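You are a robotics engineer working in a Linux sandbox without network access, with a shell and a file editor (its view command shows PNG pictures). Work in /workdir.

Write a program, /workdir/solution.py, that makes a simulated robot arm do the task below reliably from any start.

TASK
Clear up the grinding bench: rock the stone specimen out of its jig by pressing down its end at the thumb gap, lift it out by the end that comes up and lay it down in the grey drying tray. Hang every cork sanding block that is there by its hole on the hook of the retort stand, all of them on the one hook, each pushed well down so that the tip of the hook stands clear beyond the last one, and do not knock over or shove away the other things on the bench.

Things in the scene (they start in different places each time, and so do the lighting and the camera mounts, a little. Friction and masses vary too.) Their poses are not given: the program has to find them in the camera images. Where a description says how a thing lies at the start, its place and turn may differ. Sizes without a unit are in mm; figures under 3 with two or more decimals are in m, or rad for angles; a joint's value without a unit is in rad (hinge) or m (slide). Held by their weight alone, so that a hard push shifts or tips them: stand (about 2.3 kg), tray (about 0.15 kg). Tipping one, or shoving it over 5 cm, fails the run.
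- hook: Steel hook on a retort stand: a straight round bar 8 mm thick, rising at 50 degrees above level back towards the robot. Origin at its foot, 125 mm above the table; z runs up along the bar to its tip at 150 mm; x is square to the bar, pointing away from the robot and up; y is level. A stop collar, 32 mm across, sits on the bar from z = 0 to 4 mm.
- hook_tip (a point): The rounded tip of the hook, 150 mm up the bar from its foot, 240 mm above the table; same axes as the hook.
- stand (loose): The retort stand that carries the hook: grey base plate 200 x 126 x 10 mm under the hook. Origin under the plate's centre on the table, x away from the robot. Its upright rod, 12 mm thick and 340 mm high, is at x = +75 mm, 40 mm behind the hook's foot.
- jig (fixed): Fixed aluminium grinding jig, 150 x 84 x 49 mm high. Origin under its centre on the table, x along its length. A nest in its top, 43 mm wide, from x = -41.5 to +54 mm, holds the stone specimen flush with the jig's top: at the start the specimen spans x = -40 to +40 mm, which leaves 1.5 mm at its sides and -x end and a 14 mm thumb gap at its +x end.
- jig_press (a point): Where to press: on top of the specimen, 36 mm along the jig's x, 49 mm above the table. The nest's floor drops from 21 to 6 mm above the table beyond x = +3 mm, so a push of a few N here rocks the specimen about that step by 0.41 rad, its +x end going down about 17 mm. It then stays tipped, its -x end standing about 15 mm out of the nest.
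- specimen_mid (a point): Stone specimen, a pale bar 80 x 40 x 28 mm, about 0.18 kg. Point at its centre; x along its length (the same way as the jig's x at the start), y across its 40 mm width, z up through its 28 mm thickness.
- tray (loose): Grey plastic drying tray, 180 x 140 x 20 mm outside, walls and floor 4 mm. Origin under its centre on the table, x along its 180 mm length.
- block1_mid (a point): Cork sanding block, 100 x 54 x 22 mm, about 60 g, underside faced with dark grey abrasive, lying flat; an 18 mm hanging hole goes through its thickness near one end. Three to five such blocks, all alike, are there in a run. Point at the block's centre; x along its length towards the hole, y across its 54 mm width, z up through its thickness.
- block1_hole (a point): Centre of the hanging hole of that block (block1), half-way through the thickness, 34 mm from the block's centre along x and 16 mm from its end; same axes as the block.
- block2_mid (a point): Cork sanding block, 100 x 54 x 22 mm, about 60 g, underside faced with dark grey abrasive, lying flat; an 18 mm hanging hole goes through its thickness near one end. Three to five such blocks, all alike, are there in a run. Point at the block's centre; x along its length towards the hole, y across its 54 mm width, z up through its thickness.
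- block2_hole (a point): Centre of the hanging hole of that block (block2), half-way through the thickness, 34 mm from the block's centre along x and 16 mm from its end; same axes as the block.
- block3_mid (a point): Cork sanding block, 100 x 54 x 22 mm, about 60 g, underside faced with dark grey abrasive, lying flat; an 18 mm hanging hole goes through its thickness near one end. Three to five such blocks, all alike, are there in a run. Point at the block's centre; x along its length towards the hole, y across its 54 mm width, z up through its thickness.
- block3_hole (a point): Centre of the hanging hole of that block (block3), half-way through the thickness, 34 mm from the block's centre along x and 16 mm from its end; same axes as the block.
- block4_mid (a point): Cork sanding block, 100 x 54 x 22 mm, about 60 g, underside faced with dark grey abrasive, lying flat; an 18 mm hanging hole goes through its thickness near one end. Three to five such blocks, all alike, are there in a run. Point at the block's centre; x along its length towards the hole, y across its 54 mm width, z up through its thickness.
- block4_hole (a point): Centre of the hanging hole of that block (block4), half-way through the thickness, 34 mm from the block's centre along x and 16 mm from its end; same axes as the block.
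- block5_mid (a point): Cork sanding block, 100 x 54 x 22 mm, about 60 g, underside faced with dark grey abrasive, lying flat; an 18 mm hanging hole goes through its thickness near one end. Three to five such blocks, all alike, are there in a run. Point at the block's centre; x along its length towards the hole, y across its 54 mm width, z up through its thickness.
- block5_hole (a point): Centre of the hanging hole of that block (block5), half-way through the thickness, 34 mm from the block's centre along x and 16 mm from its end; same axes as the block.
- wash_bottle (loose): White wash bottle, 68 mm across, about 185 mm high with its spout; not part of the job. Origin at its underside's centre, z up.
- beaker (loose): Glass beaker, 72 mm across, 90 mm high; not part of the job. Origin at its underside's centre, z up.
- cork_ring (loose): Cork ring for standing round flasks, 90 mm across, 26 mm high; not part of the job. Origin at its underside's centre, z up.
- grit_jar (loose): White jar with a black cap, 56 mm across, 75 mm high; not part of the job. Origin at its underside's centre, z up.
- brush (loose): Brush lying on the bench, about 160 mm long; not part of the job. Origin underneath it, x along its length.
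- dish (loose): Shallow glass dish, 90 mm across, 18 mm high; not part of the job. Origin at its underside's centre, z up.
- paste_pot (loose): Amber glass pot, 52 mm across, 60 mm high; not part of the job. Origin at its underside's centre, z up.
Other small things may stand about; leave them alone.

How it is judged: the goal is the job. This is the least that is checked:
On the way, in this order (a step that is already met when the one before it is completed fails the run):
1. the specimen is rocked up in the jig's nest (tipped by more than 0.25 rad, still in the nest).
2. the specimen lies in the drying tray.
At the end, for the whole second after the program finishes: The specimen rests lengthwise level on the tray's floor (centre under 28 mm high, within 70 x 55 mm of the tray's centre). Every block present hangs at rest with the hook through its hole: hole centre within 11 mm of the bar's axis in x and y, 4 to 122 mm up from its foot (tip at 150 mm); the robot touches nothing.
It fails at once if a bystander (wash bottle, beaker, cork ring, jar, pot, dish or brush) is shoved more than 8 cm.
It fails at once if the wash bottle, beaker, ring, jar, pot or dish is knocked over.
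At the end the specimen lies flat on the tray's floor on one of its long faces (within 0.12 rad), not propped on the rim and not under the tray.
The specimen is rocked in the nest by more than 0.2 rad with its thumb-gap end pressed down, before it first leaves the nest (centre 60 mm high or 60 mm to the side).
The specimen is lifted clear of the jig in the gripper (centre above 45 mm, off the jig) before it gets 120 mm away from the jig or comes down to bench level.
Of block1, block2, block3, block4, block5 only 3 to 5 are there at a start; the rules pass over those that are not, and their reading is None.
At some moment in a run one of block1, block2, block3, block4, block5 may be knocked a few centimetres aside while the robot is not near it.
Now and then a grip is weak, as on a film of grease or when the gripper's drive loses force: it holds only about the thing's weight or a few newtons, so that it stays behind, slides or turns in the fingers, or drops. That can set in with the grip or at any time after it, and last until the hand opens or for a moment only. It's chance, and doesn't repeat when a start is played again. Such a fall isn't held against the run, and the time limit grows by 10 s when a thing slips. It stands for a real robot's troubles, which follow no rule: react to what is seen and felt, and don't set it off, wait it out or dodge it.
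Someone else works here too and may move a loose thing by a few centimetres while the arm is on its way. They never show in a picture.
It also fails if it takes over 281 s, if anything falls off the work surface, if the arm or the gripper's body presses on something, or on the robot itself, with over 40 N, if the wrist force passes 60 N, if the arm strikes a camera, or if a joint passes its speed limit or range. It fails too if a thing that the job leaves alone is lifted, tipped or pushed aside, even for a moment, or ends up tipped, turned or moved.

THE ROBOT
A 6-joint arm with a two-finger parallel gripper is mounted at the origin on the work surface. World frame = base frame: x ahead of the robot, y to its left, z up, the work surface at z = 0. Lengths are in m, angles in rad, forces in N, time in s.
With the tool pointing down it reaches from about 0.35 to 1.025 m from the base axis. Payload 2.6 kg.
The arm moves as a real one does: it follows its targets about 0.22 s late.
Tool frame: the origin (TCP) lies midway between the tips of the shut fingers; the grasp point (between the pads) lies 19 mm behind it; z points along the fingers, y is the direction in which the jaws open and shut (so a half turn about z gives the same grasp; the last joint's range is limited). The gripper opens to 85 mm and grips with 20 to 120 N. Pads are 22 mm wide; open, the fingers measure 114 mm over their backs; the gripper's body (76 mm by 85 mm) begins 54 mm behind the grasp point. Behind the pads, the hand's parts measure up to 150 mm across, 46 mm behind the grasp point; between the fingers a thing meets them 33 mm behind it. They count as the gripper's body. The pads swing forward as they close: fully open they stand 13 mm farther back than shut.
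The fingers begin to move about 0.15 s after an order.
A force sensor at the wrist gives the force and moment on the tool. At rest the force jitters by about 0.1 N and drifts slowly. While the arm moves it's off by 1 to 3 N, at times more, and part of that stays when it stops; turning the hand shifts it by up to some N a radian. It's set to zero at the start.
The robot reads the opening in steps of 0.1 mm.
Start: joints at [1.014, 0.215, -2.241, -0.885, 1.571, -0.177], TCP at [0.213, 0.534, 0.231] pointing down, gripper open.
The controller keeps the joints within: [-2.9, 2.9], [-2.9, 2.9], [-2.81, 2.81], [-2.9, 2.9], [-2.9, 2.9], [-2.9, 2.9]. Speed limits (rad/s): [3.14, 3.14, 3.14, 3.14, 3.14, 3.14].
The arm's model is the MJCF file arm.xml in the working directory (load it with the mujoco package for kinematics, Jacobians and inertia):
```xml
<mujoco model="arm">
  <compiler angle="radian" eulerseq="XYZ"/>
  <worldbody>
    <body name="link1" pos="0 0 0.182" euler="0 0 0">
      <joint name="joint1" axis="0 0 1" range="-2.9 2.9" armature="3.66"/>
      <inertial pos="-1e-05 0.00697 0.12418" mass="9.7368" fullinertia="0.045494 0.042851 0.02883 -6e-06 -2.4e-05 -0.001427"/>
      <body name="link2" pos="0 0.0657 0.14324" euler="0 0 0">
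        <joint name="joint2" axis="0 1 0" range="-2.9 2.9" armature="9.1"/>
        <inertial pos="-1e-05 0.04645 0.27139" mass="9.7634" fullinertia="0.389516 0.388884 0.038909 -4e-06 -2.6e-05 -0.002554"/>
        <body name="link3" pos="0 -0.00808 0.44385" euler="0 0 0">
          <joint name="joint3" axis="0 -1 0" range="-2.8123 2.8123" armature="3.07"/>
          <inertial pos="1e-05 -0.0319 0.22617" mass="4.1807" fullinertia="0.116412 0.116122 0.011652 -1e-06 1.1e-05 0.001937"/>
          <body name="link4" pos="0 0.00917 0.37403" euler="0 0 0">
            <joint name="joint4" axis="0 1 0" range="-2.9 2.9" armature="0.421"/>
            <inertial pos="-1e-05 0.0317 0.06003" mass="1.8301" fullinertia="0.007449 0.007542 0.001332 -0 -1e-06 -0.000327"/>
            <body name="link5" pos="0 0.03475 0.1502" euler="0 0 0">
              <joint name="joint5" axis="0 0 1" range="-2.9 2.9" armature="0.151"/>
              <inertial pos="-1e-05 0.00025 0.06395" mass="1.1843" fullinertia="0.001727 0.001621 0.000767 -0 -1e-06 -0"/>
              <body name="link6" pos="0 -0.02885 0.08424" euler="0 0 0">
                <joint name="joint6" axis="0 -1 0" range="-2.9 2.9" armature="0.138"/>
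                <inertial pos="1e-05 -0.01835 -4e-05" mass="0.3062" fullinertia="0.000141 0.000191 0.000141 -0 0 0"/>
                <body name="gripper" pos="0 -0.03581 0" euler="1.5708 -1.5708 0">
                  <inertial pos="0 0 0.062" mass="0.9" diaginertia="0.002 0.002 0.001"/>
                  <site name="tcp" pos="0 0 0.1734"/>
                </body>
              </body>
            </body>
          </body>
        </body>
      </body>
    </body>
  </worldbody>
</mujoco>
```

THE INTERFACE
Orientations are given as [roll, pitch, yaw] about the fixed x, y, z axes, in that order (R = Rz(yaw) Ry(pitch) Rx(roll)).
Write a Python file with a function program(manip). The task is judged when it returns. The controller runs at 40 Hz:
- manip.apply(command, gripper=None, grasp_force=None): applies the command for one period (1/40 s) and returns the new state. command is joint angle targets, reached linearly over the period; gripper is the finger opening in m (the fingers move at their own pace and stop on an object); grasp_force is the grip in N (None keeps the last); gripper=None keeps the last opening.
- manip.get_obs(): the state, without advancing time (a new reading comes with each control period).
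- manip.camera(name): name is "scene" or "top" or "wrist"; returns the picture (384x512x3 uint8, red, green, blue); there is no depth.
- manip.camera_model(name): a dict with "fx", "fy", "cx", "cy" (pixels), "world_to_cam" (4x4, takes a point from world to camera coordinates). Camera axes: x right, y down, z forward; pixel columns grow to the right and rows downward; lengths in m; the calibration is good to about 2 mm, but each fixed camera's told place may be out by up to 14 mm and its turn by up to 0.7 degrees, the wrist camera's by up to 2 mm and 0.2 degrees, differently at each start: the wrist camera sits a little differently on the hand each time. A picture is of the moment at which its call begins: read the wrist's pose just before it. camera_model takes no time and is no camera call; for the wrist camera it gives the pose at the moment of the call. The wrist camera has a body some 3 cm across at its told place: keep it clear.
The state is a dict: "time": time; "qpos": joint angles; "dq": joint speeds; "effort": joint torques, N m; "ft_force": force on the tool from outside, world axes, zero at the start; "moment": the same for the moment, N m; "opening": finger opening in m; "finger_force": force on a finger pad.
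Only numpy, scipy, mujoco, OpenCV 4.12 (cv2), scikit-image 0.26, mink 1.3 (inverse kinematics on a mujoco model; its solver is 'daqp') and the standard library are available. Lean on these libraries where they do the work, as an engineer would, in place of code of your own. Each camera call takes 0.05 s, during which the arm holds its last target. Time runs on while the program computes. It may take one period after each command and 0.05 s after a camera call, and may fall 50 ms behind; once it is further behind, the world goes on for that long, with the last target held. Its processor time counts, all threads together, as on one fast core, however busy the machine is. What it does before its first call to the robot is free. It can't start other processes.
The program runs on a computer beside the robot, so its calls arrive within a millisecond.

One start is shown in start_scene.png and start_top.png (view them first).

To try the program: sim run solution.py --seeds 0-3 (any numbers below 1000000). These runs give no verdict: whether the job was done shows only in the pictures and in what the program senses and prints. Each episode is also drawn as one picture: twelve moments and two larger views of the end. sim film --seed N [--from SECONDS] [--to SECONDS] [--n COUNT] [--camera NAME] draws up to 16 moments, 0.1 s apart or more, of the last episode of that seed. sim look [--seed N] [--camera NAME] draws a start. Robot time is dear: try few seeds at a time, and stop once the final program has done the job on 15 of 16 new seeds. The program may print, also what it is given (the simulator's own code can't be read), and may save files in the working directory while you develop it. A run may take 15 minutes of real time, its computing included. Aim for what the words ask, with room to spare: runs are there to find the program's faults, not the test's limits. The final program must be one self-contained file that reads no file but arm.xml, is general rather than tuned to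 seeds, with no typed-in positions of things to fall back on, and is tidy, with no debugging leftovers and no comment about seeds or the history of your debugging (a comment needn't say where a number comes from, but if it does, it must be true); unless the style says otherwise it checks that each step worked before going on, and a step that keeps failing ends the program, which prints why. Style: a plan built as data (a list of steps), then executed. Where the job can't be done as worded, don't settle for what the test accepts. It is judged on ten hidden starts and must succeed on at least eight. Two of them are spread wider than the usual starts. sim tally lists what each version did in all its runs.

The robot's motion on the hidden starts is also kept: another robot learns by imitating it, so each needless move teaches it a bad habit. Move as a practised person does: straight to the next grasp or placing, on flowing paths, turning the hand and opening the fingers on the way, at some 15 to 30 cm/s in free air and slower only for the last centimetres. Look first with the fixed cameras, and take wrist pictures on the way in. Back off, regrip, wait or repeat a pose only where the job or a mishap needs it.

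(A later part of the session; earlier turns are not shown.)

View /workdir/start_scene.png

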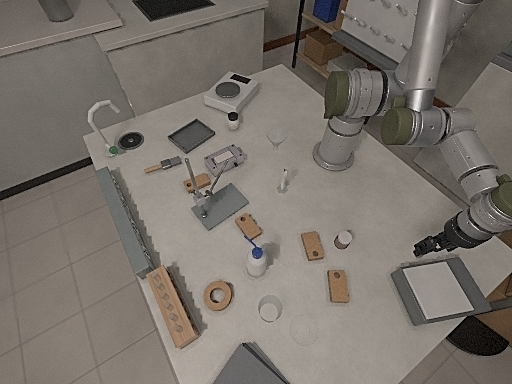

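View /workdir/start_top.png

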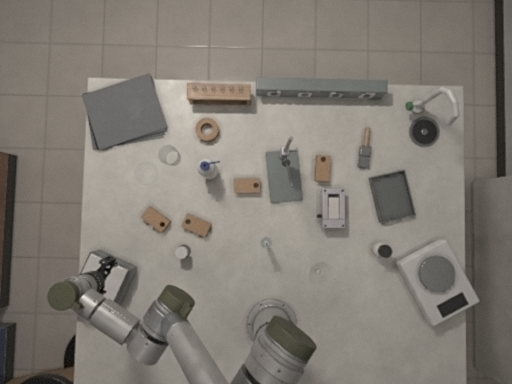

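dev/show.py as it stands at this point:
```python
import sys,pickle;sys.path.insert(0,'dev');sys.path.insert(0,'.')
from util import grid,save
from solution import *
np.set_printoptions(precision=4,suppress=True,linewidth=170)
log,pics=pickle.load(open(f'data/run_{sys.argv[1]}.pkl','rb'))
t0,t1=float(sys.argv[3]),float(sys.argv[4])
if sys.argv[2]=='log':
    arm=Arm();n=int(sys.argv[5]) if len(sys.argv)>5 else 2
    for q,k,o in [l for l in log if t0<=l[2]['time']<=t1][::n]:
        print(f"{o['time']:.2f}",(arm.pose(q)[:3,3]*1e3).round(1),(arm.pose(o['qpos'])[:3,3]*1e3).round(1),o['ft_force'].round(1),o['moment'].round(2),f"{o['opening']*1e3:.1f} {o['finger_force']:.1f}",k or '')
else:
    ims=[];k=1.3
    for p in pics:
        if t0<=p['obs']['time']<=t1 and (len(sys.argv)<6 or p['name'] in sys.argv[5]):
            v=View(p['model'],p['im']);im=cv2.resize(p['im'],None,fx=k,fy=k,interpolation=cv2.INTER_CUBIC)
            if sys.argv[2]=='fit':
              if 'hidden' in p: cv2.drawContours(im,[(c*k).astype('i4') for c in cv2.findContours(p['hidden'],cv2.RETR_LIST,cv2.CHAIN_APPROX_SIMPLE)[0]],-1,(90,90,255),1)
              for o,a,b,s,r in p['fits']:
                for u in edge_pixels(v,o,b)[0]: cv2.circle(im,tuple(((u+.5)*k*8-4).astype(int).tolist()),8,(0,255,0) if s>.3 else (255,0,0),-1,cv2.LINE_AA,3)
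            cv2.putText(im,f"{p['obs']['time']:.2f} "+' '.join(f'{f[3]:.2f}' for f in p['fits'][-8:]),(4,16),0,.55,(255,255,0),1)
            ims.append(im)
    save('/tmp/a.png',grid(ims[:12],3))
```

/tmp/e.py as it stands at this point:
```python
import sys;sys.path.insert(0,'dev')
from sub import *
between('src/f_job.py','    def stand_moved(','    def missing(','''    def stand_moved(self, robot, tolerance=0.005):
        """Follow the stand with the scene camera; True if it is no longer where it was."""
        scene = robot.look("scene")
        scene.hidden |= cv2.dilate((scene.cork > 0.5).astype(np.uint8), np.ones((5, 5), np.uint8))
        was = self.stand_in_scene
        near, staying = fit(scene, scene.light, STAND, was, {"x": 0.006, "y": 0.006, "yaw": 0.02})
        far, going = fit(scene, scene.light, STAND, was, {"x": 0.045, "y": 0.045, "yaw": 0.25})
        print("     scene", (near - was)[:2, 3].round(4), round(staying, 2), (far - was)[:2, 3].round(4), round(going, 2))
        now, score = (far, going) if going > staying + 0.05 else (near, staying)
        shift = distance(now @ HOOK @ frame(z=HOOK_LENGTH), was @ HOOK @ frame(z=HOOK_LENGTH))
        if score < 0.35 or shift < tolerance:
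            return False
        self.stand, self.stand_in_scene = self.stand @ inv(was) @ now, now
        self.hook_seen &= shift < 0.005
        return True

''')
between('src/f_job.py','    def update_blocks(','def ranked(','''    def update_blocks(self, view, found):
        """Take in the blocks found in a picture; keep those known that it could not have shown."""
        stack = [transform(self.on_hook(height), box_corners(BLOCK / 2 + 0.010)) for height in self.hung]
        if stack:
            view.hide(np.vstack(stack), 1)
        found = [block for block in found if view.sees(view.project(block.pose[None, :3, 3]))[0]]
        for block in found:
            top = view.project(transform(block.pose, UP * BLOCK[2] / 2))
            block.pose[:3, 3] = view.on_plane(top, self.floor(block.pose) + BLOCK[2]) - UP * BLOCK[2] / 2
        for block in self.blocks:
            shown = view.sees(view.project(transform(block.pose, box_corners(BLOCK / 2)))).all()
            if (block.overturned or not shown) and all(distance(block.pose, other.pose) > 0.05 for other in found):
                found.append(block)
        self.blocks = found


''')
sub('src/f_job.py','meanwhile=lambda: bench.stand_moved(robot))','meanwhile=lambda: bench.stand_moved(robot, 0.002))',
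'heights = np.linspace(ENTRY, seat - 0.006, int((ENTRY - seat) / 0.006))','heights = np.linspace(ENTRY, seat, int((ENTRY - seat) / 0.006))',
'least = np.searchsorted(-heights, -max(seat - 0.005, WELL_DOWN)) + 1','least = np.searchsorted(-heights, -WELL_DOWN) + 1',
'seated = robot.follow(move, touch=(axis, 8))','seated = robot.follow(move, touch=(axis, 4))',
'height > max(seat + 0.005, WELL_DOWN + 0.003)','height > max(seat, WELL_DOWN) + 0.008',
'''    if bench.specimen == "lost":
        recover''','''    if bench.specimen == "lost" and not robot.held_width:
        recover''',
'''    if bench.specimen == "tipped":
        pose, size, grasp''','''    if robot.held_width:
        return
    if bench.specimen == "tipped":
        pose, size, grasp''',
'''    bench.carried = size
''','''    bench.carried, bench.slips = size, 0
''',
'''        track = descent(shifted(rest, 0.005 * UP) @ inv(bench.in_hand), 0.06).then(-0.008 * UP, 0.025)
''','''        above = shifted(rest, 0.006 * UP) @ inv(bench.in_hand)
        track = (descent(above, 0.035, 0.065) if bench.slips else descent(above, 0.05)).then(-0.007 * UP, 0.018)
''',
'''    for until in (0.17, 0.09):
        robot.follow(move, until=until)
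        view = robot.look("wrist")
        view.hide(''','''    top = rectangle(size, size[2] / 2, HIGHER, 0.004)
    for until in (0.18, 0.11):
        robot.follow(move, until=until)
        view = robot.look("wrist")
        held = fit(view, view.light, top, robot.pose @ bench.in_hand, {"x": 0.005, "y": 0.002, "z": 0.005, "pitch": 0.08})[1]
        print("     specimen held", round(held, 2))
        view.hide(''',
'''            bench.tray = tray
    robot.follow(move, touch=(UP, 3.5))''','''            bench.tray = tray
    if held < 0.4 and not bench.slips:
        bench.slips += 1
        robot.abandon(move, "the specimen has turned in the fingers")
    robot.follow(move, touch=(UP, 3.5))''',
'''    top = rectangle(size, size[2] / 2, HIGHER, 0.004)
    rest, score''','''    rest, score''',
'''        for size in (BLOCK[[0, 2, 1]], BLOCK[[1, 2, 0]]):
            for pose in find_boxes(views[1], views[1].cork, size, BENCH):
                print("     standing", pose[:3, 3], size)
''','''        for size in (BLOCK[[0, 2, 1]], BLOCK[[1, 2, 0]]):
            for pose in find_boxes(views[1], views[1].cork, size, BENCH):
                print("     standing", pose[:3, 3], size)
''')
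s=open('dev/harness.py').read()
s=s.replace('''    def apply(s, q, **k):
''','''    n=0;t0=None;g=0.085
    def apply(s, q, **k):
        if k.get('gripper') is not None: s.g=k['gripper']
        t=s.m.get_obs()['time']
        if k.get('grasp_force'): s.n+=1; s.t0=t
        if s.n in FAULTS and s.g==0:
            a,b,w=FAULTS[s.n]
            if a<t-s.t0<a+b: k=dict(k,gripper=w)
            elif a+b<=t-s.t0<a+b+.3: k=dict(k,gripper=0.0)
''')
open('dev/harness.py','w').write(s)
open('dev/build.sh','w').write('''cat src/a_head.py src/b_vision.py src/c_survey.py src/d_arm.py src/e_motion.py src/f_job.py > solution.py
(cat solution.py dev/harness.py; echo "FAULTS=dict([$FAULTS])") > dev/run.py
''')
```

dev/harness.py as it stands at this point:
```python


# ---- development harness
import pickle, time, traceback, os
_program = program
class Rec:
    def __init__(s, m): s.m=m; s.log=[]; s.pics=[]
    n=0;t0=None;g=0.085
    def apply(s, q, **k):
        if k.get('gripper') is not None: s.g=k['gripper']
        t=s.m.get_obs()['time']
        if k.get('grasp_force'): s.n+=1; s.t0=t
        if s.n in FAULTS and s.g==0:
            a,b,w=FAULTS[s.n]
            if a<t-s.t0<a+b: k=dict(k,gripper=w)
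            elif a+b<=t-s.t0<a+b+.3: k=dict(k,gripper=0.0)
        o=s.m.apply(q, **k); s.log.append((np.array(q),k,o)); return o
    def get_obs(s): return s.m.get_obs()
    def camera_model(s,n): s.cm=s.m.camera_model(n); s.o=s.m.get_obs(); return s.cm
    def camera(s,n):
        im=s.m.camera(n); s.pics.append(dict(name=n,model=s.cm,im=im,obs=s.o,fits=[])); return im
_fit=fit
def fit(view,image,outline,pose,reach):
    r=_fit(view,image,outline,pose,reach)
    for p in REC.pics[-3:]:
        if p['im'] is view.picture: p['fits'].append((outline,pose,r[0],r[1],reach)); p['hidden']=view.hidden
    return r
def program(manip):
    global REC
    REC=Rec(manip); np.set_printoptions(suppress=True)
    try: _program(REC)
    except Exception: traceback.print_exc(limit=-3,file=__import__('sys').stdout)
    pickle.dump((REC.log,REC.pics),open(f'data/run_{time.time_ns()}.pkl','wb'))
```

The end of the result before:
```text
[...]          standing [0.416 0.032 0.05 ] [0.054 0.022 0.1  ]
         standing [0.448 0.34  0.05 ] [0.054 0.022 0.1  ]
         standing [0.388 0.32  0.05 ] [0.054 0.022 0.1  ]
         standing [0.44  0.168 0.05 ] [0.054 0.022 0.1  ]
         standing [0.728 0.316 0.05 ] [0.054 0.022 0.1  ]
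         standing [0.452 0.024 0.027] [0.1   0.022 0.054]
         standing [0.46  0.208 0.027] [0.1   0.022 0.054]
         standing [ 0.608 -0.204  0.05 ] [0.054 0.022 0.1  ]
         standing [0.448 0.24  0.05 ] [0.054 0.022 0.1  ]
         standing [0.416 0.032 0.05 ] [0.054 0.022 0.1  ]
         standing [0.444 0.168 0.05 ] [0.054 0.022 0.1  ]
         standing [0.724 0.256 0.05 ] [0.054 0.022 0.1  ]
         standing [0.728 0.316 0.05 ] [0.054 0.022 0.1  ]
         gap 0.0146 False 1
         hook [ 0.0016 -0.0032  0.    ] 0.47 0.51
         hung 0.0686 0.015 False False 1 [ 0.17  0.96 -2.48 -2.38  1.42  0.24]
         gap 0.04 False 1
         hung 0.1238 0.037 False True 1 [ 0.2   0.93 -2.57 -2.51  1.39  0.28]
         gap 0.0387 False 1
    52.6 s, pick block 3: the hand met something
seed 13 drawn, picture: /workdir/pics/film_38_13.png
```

```bash
cd /workdir && export OMP_NUM_THREADS=1 OPENBLAS_NUM_THREADS=1 && python dev/show.py 13 raw 8 24 wrist; cp /tmp/a.png /tmp/b.png; python dev/show.py 13 raw 24 36 'wrist top'; cp /tmp/a.png /tmp/c.png;  python dev/show.py 13 raw 41 53 'wrist'; tail -32 data/out_13.txt; python dev/show.py 13 log 48.5 52.7 4
```

View /tmp/b.png

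View /tmp/c.png

View /tmp/a.png

```text
         standing [0.728 0.316 0.05 ] [0.054 0.022 0.1  ]
         gap 0.0146 False 1
         block [-0.0003  0.0017  0.    ] 0.004
         block [ 0.0002 -0.0016  0.    ] 0.007
         scene [0.0001 0.0004] 0.47 [-0.0003  0.0002] 0.47
         held [ 0.0009 -0.0005 -0.    ] 0.0013 0.005 -0.01 0.6
          36.48 hang block 1
         held [ 0.0002 -0.0001 -0.    ] -0.0004 -0.021 -0.003 0.63
         held [-0. -0.  0.] 0.0006 -0.002 0.003 0.61
         hook [ 0.0016 -0.0032  0.    ] 0.47 0.51
         held [-0.0001  0.      0.    ] 0.0006 -0.003 0.002 0.58
         scene [0.0001 0.0004] 0.46 [-0.0021 -0.0121] 0.43
         held [-0.0001  0.0001 -0.    ] -0.0003 -0.02 0.002 0.61
         hung 0.0686 0.015 False False 1 [ 0.17  0.96 -2.48 -2.38  1.42  0.24]
          40.43 pick block 2
         gap 0.04 False 1
         block [0.0002 0.001  0.    ] 0.064
         block [0.0003 0.0004 0.    ] 0.0
         scene [0.0001 0.001 ] 0.48 [0.0001 0.001 ] 0.48
         held [ 0.0003  0.0005 -0.    ] 0.0014 0.003 0.011 0.54
          45.71 hang block 2
         held [ 0.0004  0.0003 -0.    ] 0.0009 -0.004 0.001 0.66
         scene [-0.0003  0.0011] 0.49 [-0.0002  0.0012] 0.49
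         held [ 0.0002  0.     -0.    ] 0.0015 0.011 -0.003 0.62
         scene [0.0001 0.001 ] 0.49 [-0.0002  0.0008] 0.49
         hung 0.1238 0.037 False True 1 [ 0.2   0.93 -2.57 -2.51  1.39  0.28]
          49.03 pick block 3
         gap 0.0387 False 1
    52.6 s, pick block 3: the hand met something
          52.61 pick block 3
seed 13 drawn, picture: /workdir/pics/film_38_13.png
1 run
Traceback (most recent call last):
  File "/workdir/dev/show.py", line 5, in <module>
    log,pics=pickle.load(open(f'data/run_{sys.argv[1]}.pkl','rb'))
                         ~~~~^^^^^^^^^^^^^^^^^^^^^^^^^^^^^^^^^^^^
FileNotFoundError: [Errno 2] No such file or directory: 'data/run_13.pkl'
Traceback (most recent call last):
  File "/workdir/dev/show.py", line 5, in <module>
    log,pics=pickle.load(open(f'data/run_{sys.argv[1]}.pkl','rb'))
                         ~~~~^^^^^^^^^^^^^^^^^^^^^^^^^^^^^^^^^^^^
FileNotFoundError: [Errno 2] No such file or directory: 'data/run_13.pkl'
Traceback (most recent call last):
  File "/workdir/dev/show.py", line 5, in <module>
    log,pics=pickle.load(open(f'data/run_{sys.argv[1]}.pkl','rb'))
                         ~~~~^^^^^^^^^^^^^^^^^^^^^^^^^^^^^^^^^^^^
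FileNotFoundError: [Errno 2] No such file or directory: 'data/run_13.pkl'
Traceback (most recent call last):
  File "/workdir/dev/show.py", line 5, in <module>
    log,pics=pickle.load(open(f'data/run_{sys.argv[1]}.pkl','rb'))
                         ~~~~^^^^^^^^^^^^^^^^^^^^^^^^^^^^^^^^^^^^
FileNotFoundError: [Errno 2] No such file or directory: 'data/run_13.pkl'
```

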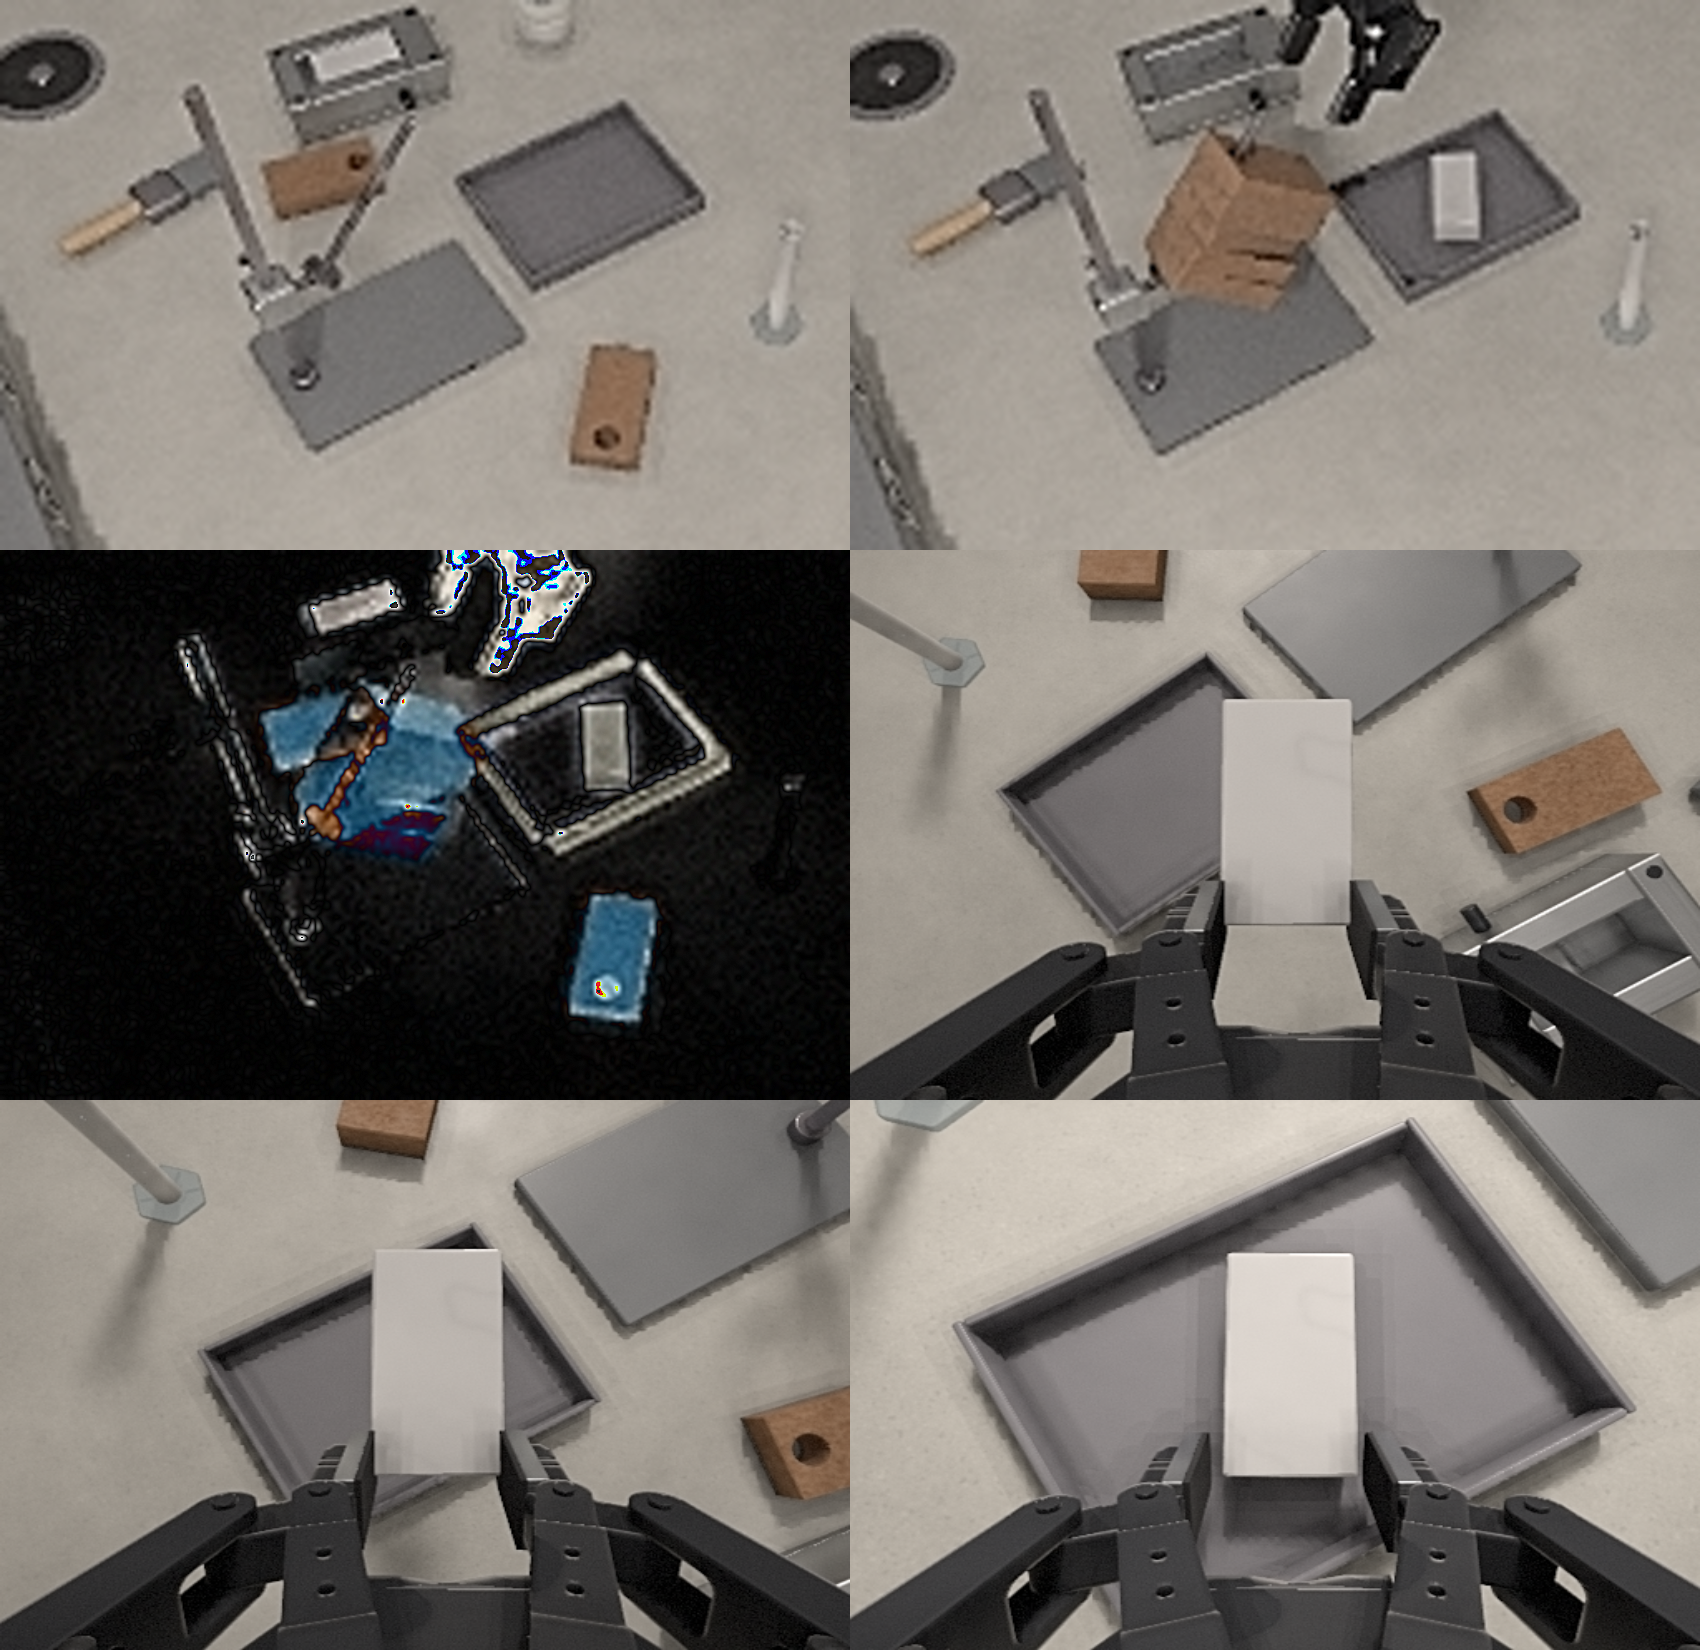

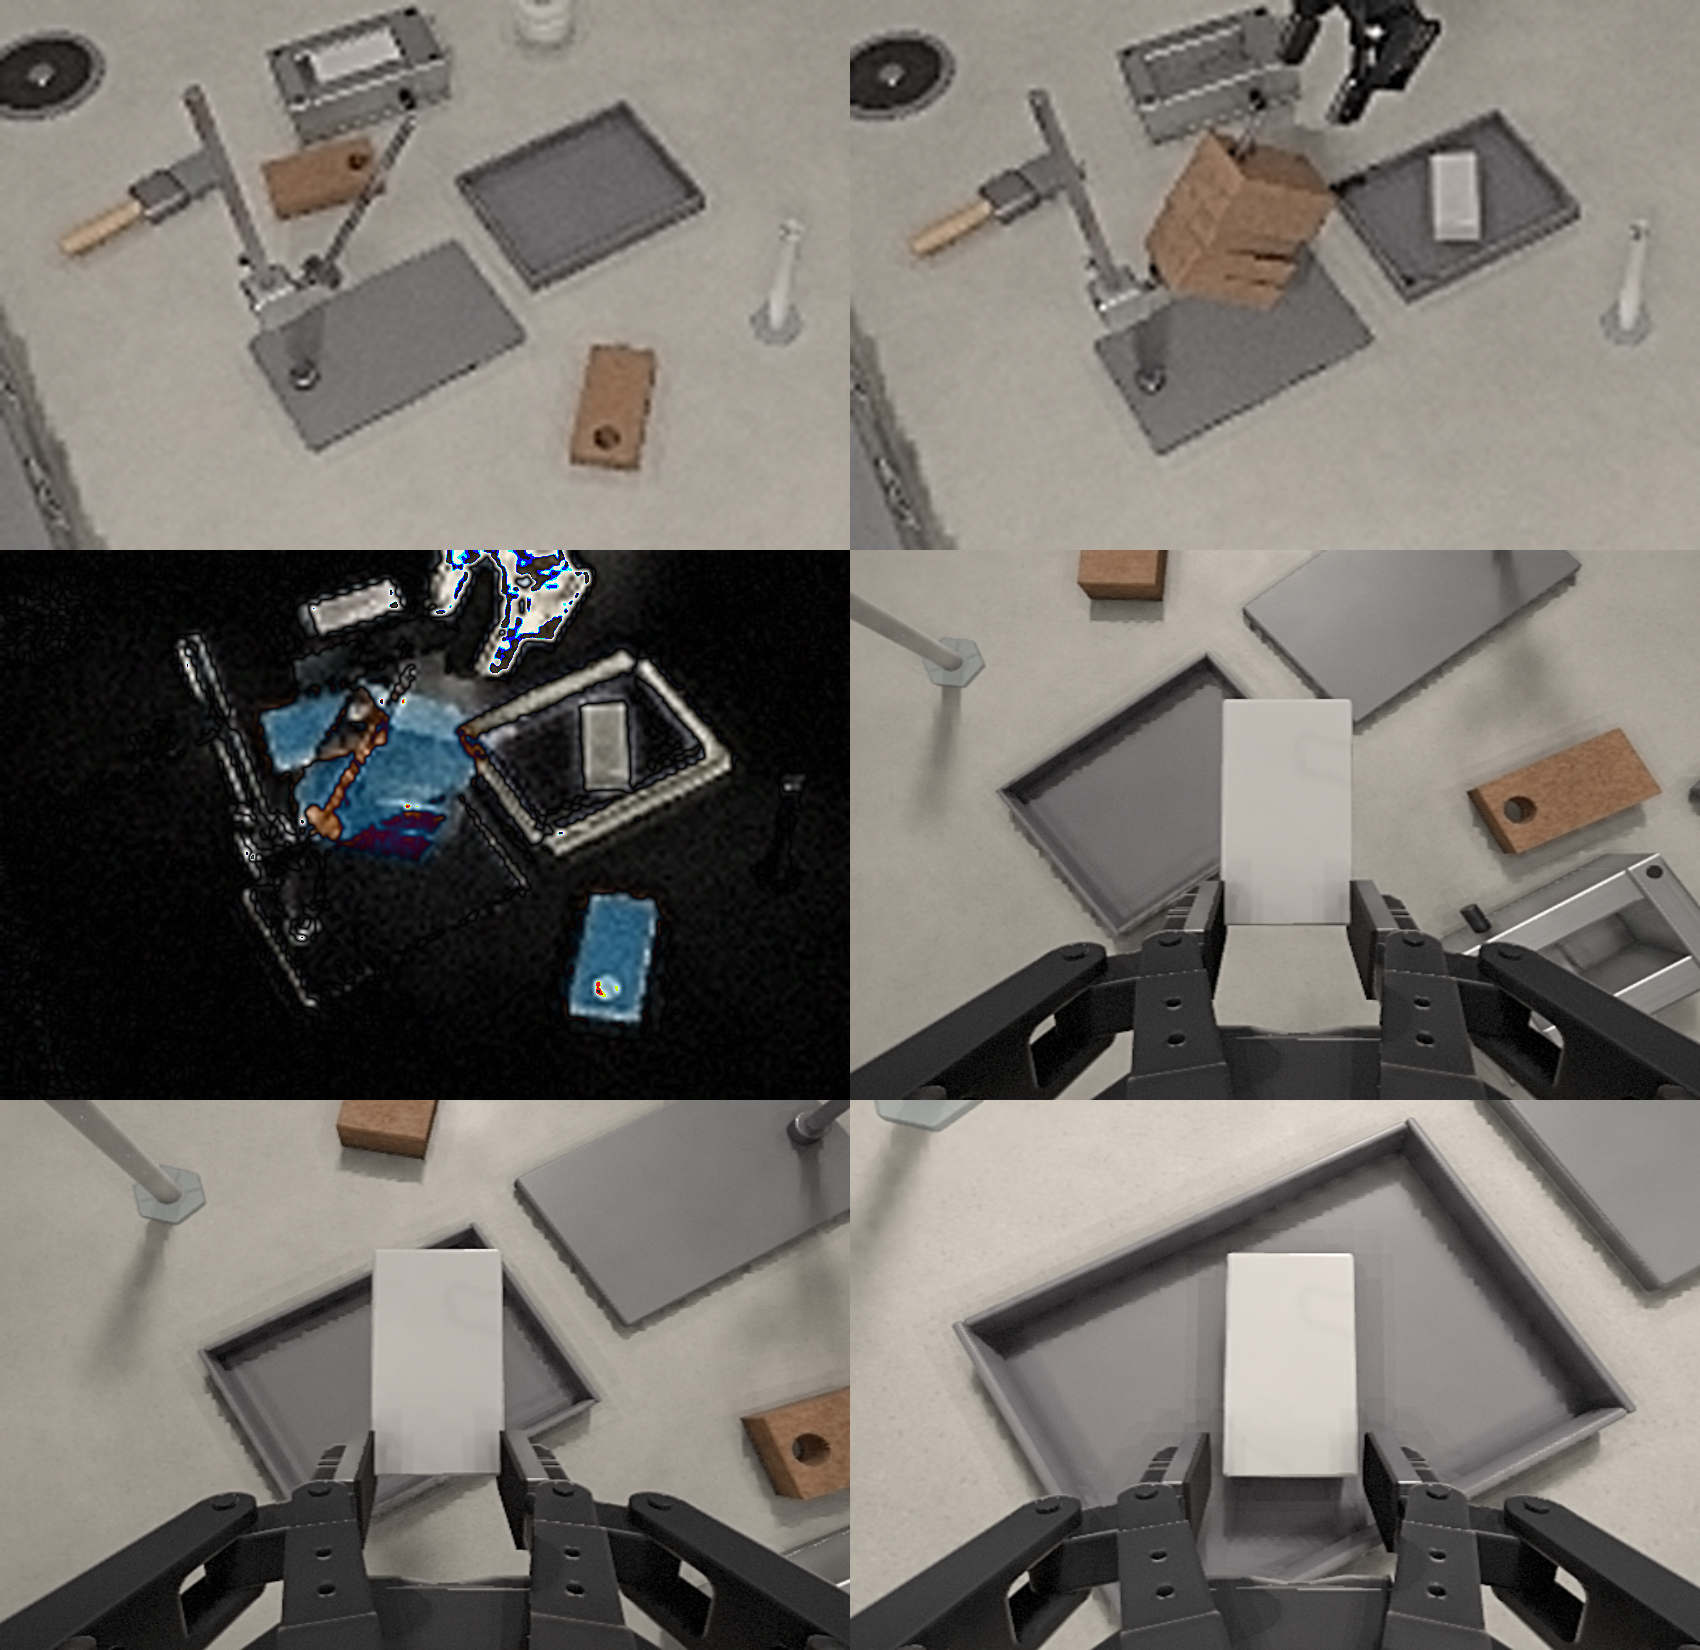

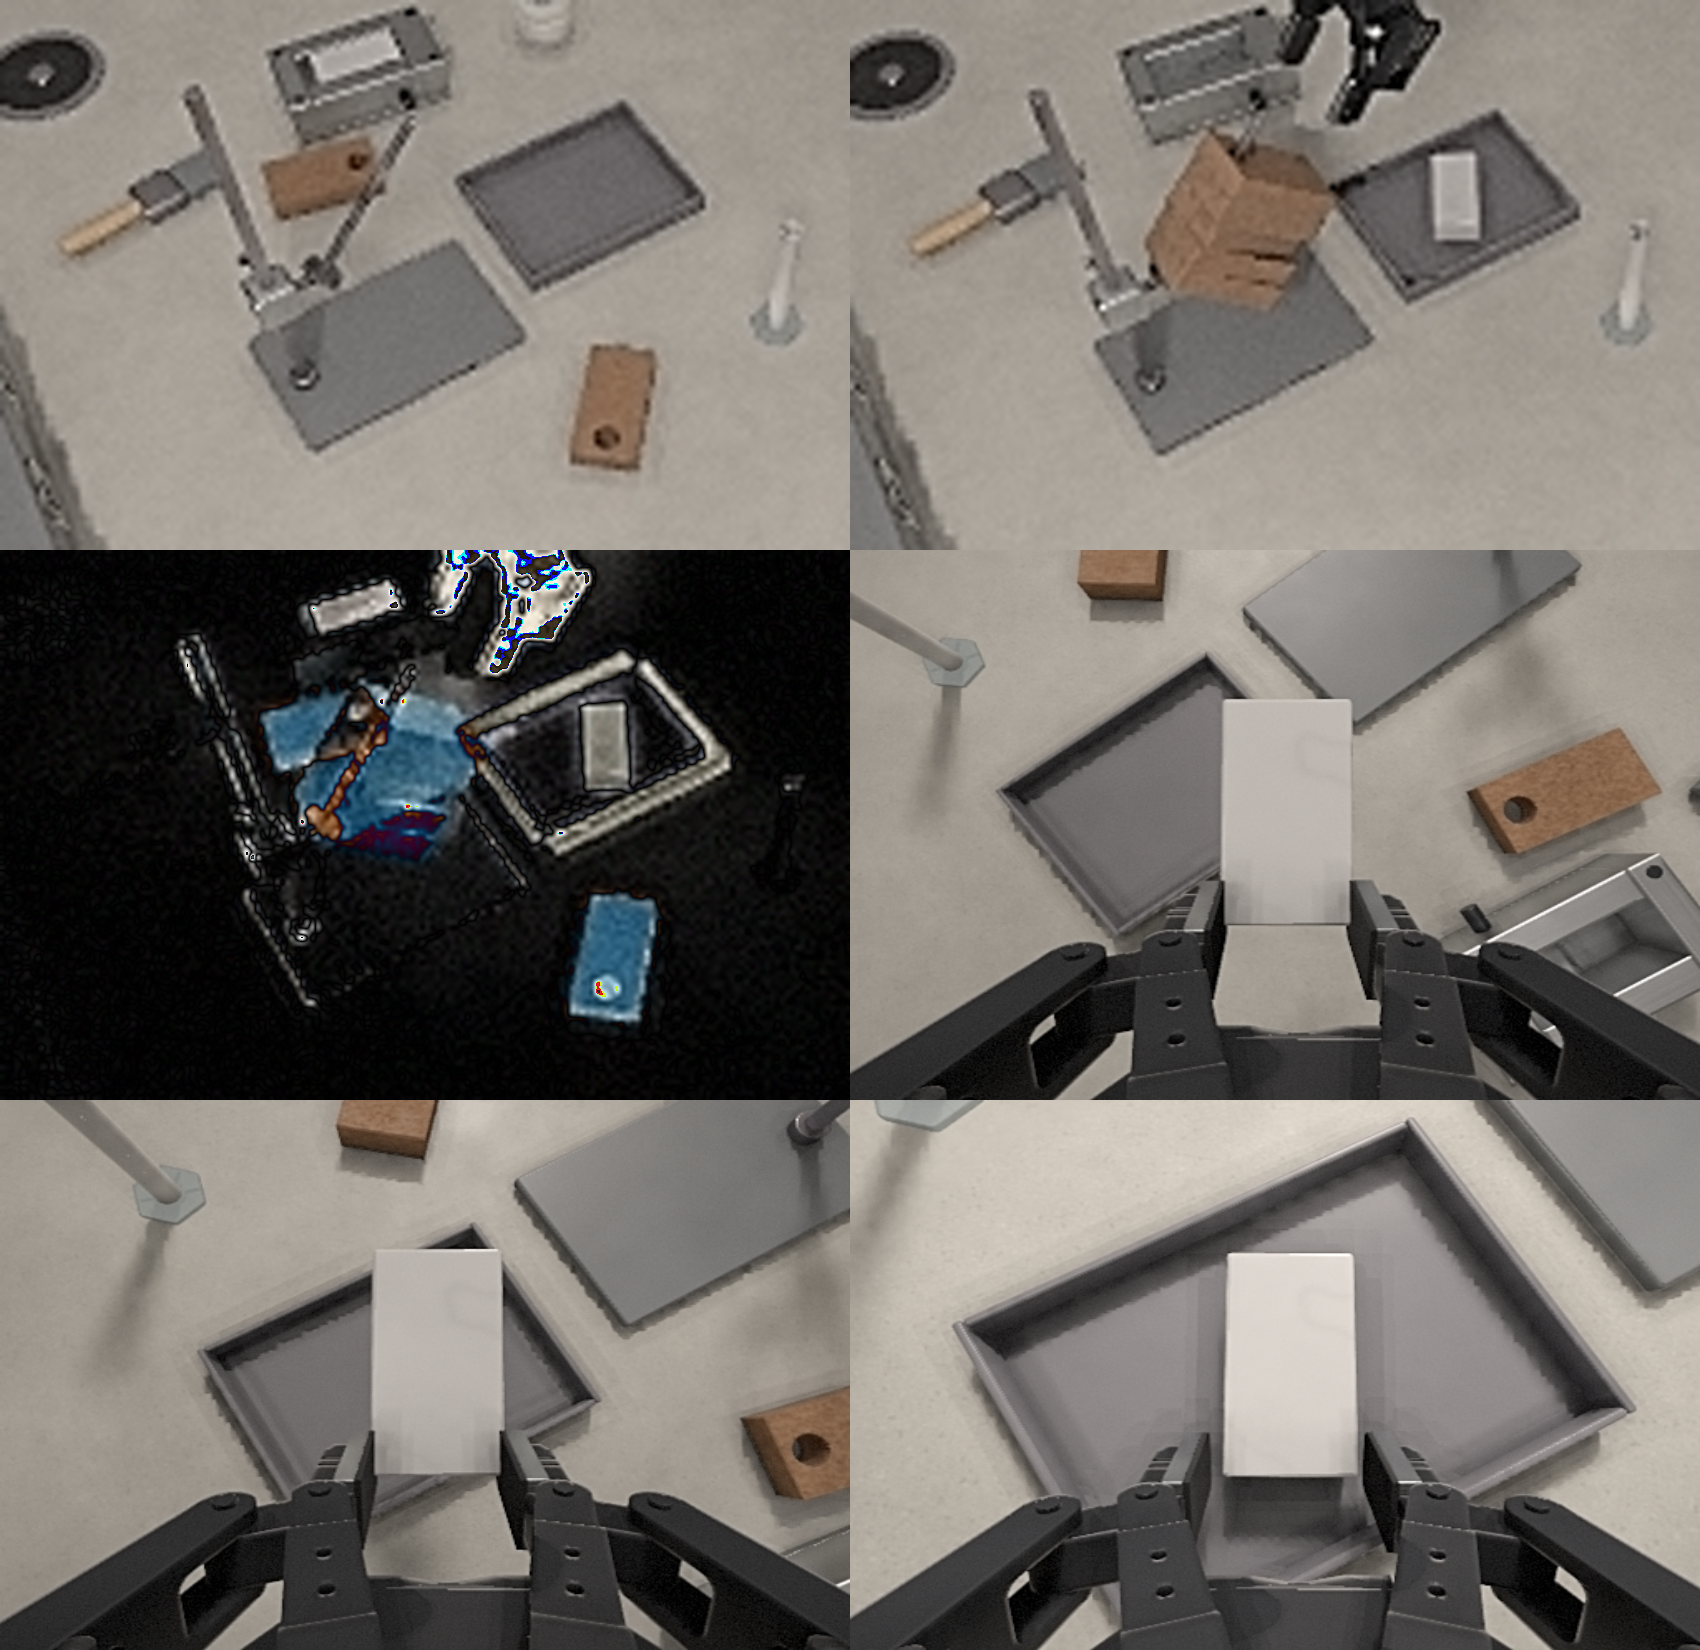

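```bash
cd /workdir && python - <<'E'
s=open('dev/harness.py').read()
s=s.replace("except Exception: traceback.print_exc(limit=-3,file=__import__('sys').stdout)\n    pickle","except Exception: traceback.print_exc(limit=-3,file=__import__('sys').stdout)\n    finally: pickle")
open('dev/harness.py','w').write(s)
E
sim film --seed 13 --from 8 --to 16 --n 12 --camera wrist;  sim film --seed 13 --from 24 --to 34 --n 12 --camera wrist; sim film --seed 13 --from 49.6 --to 52.6 --n 16 --camera wrist; sim film --seed 13 --from 49.6 --to 52.6 --n 6 --camera top
```

```text
picture: /workdir/pics/part_0_13.png
picture: /workdir/pics/part_1_13.png
picture: /workdir/pics/part_2_13.png
picture: /workdir/pics/part_3_13.png
```

View /workdir/pics/part_0_13.png

View /workdir/pics/part_1_13.png

View /workdir/pics/part_2_13.png

View /workdir/pics/part_3_13.png

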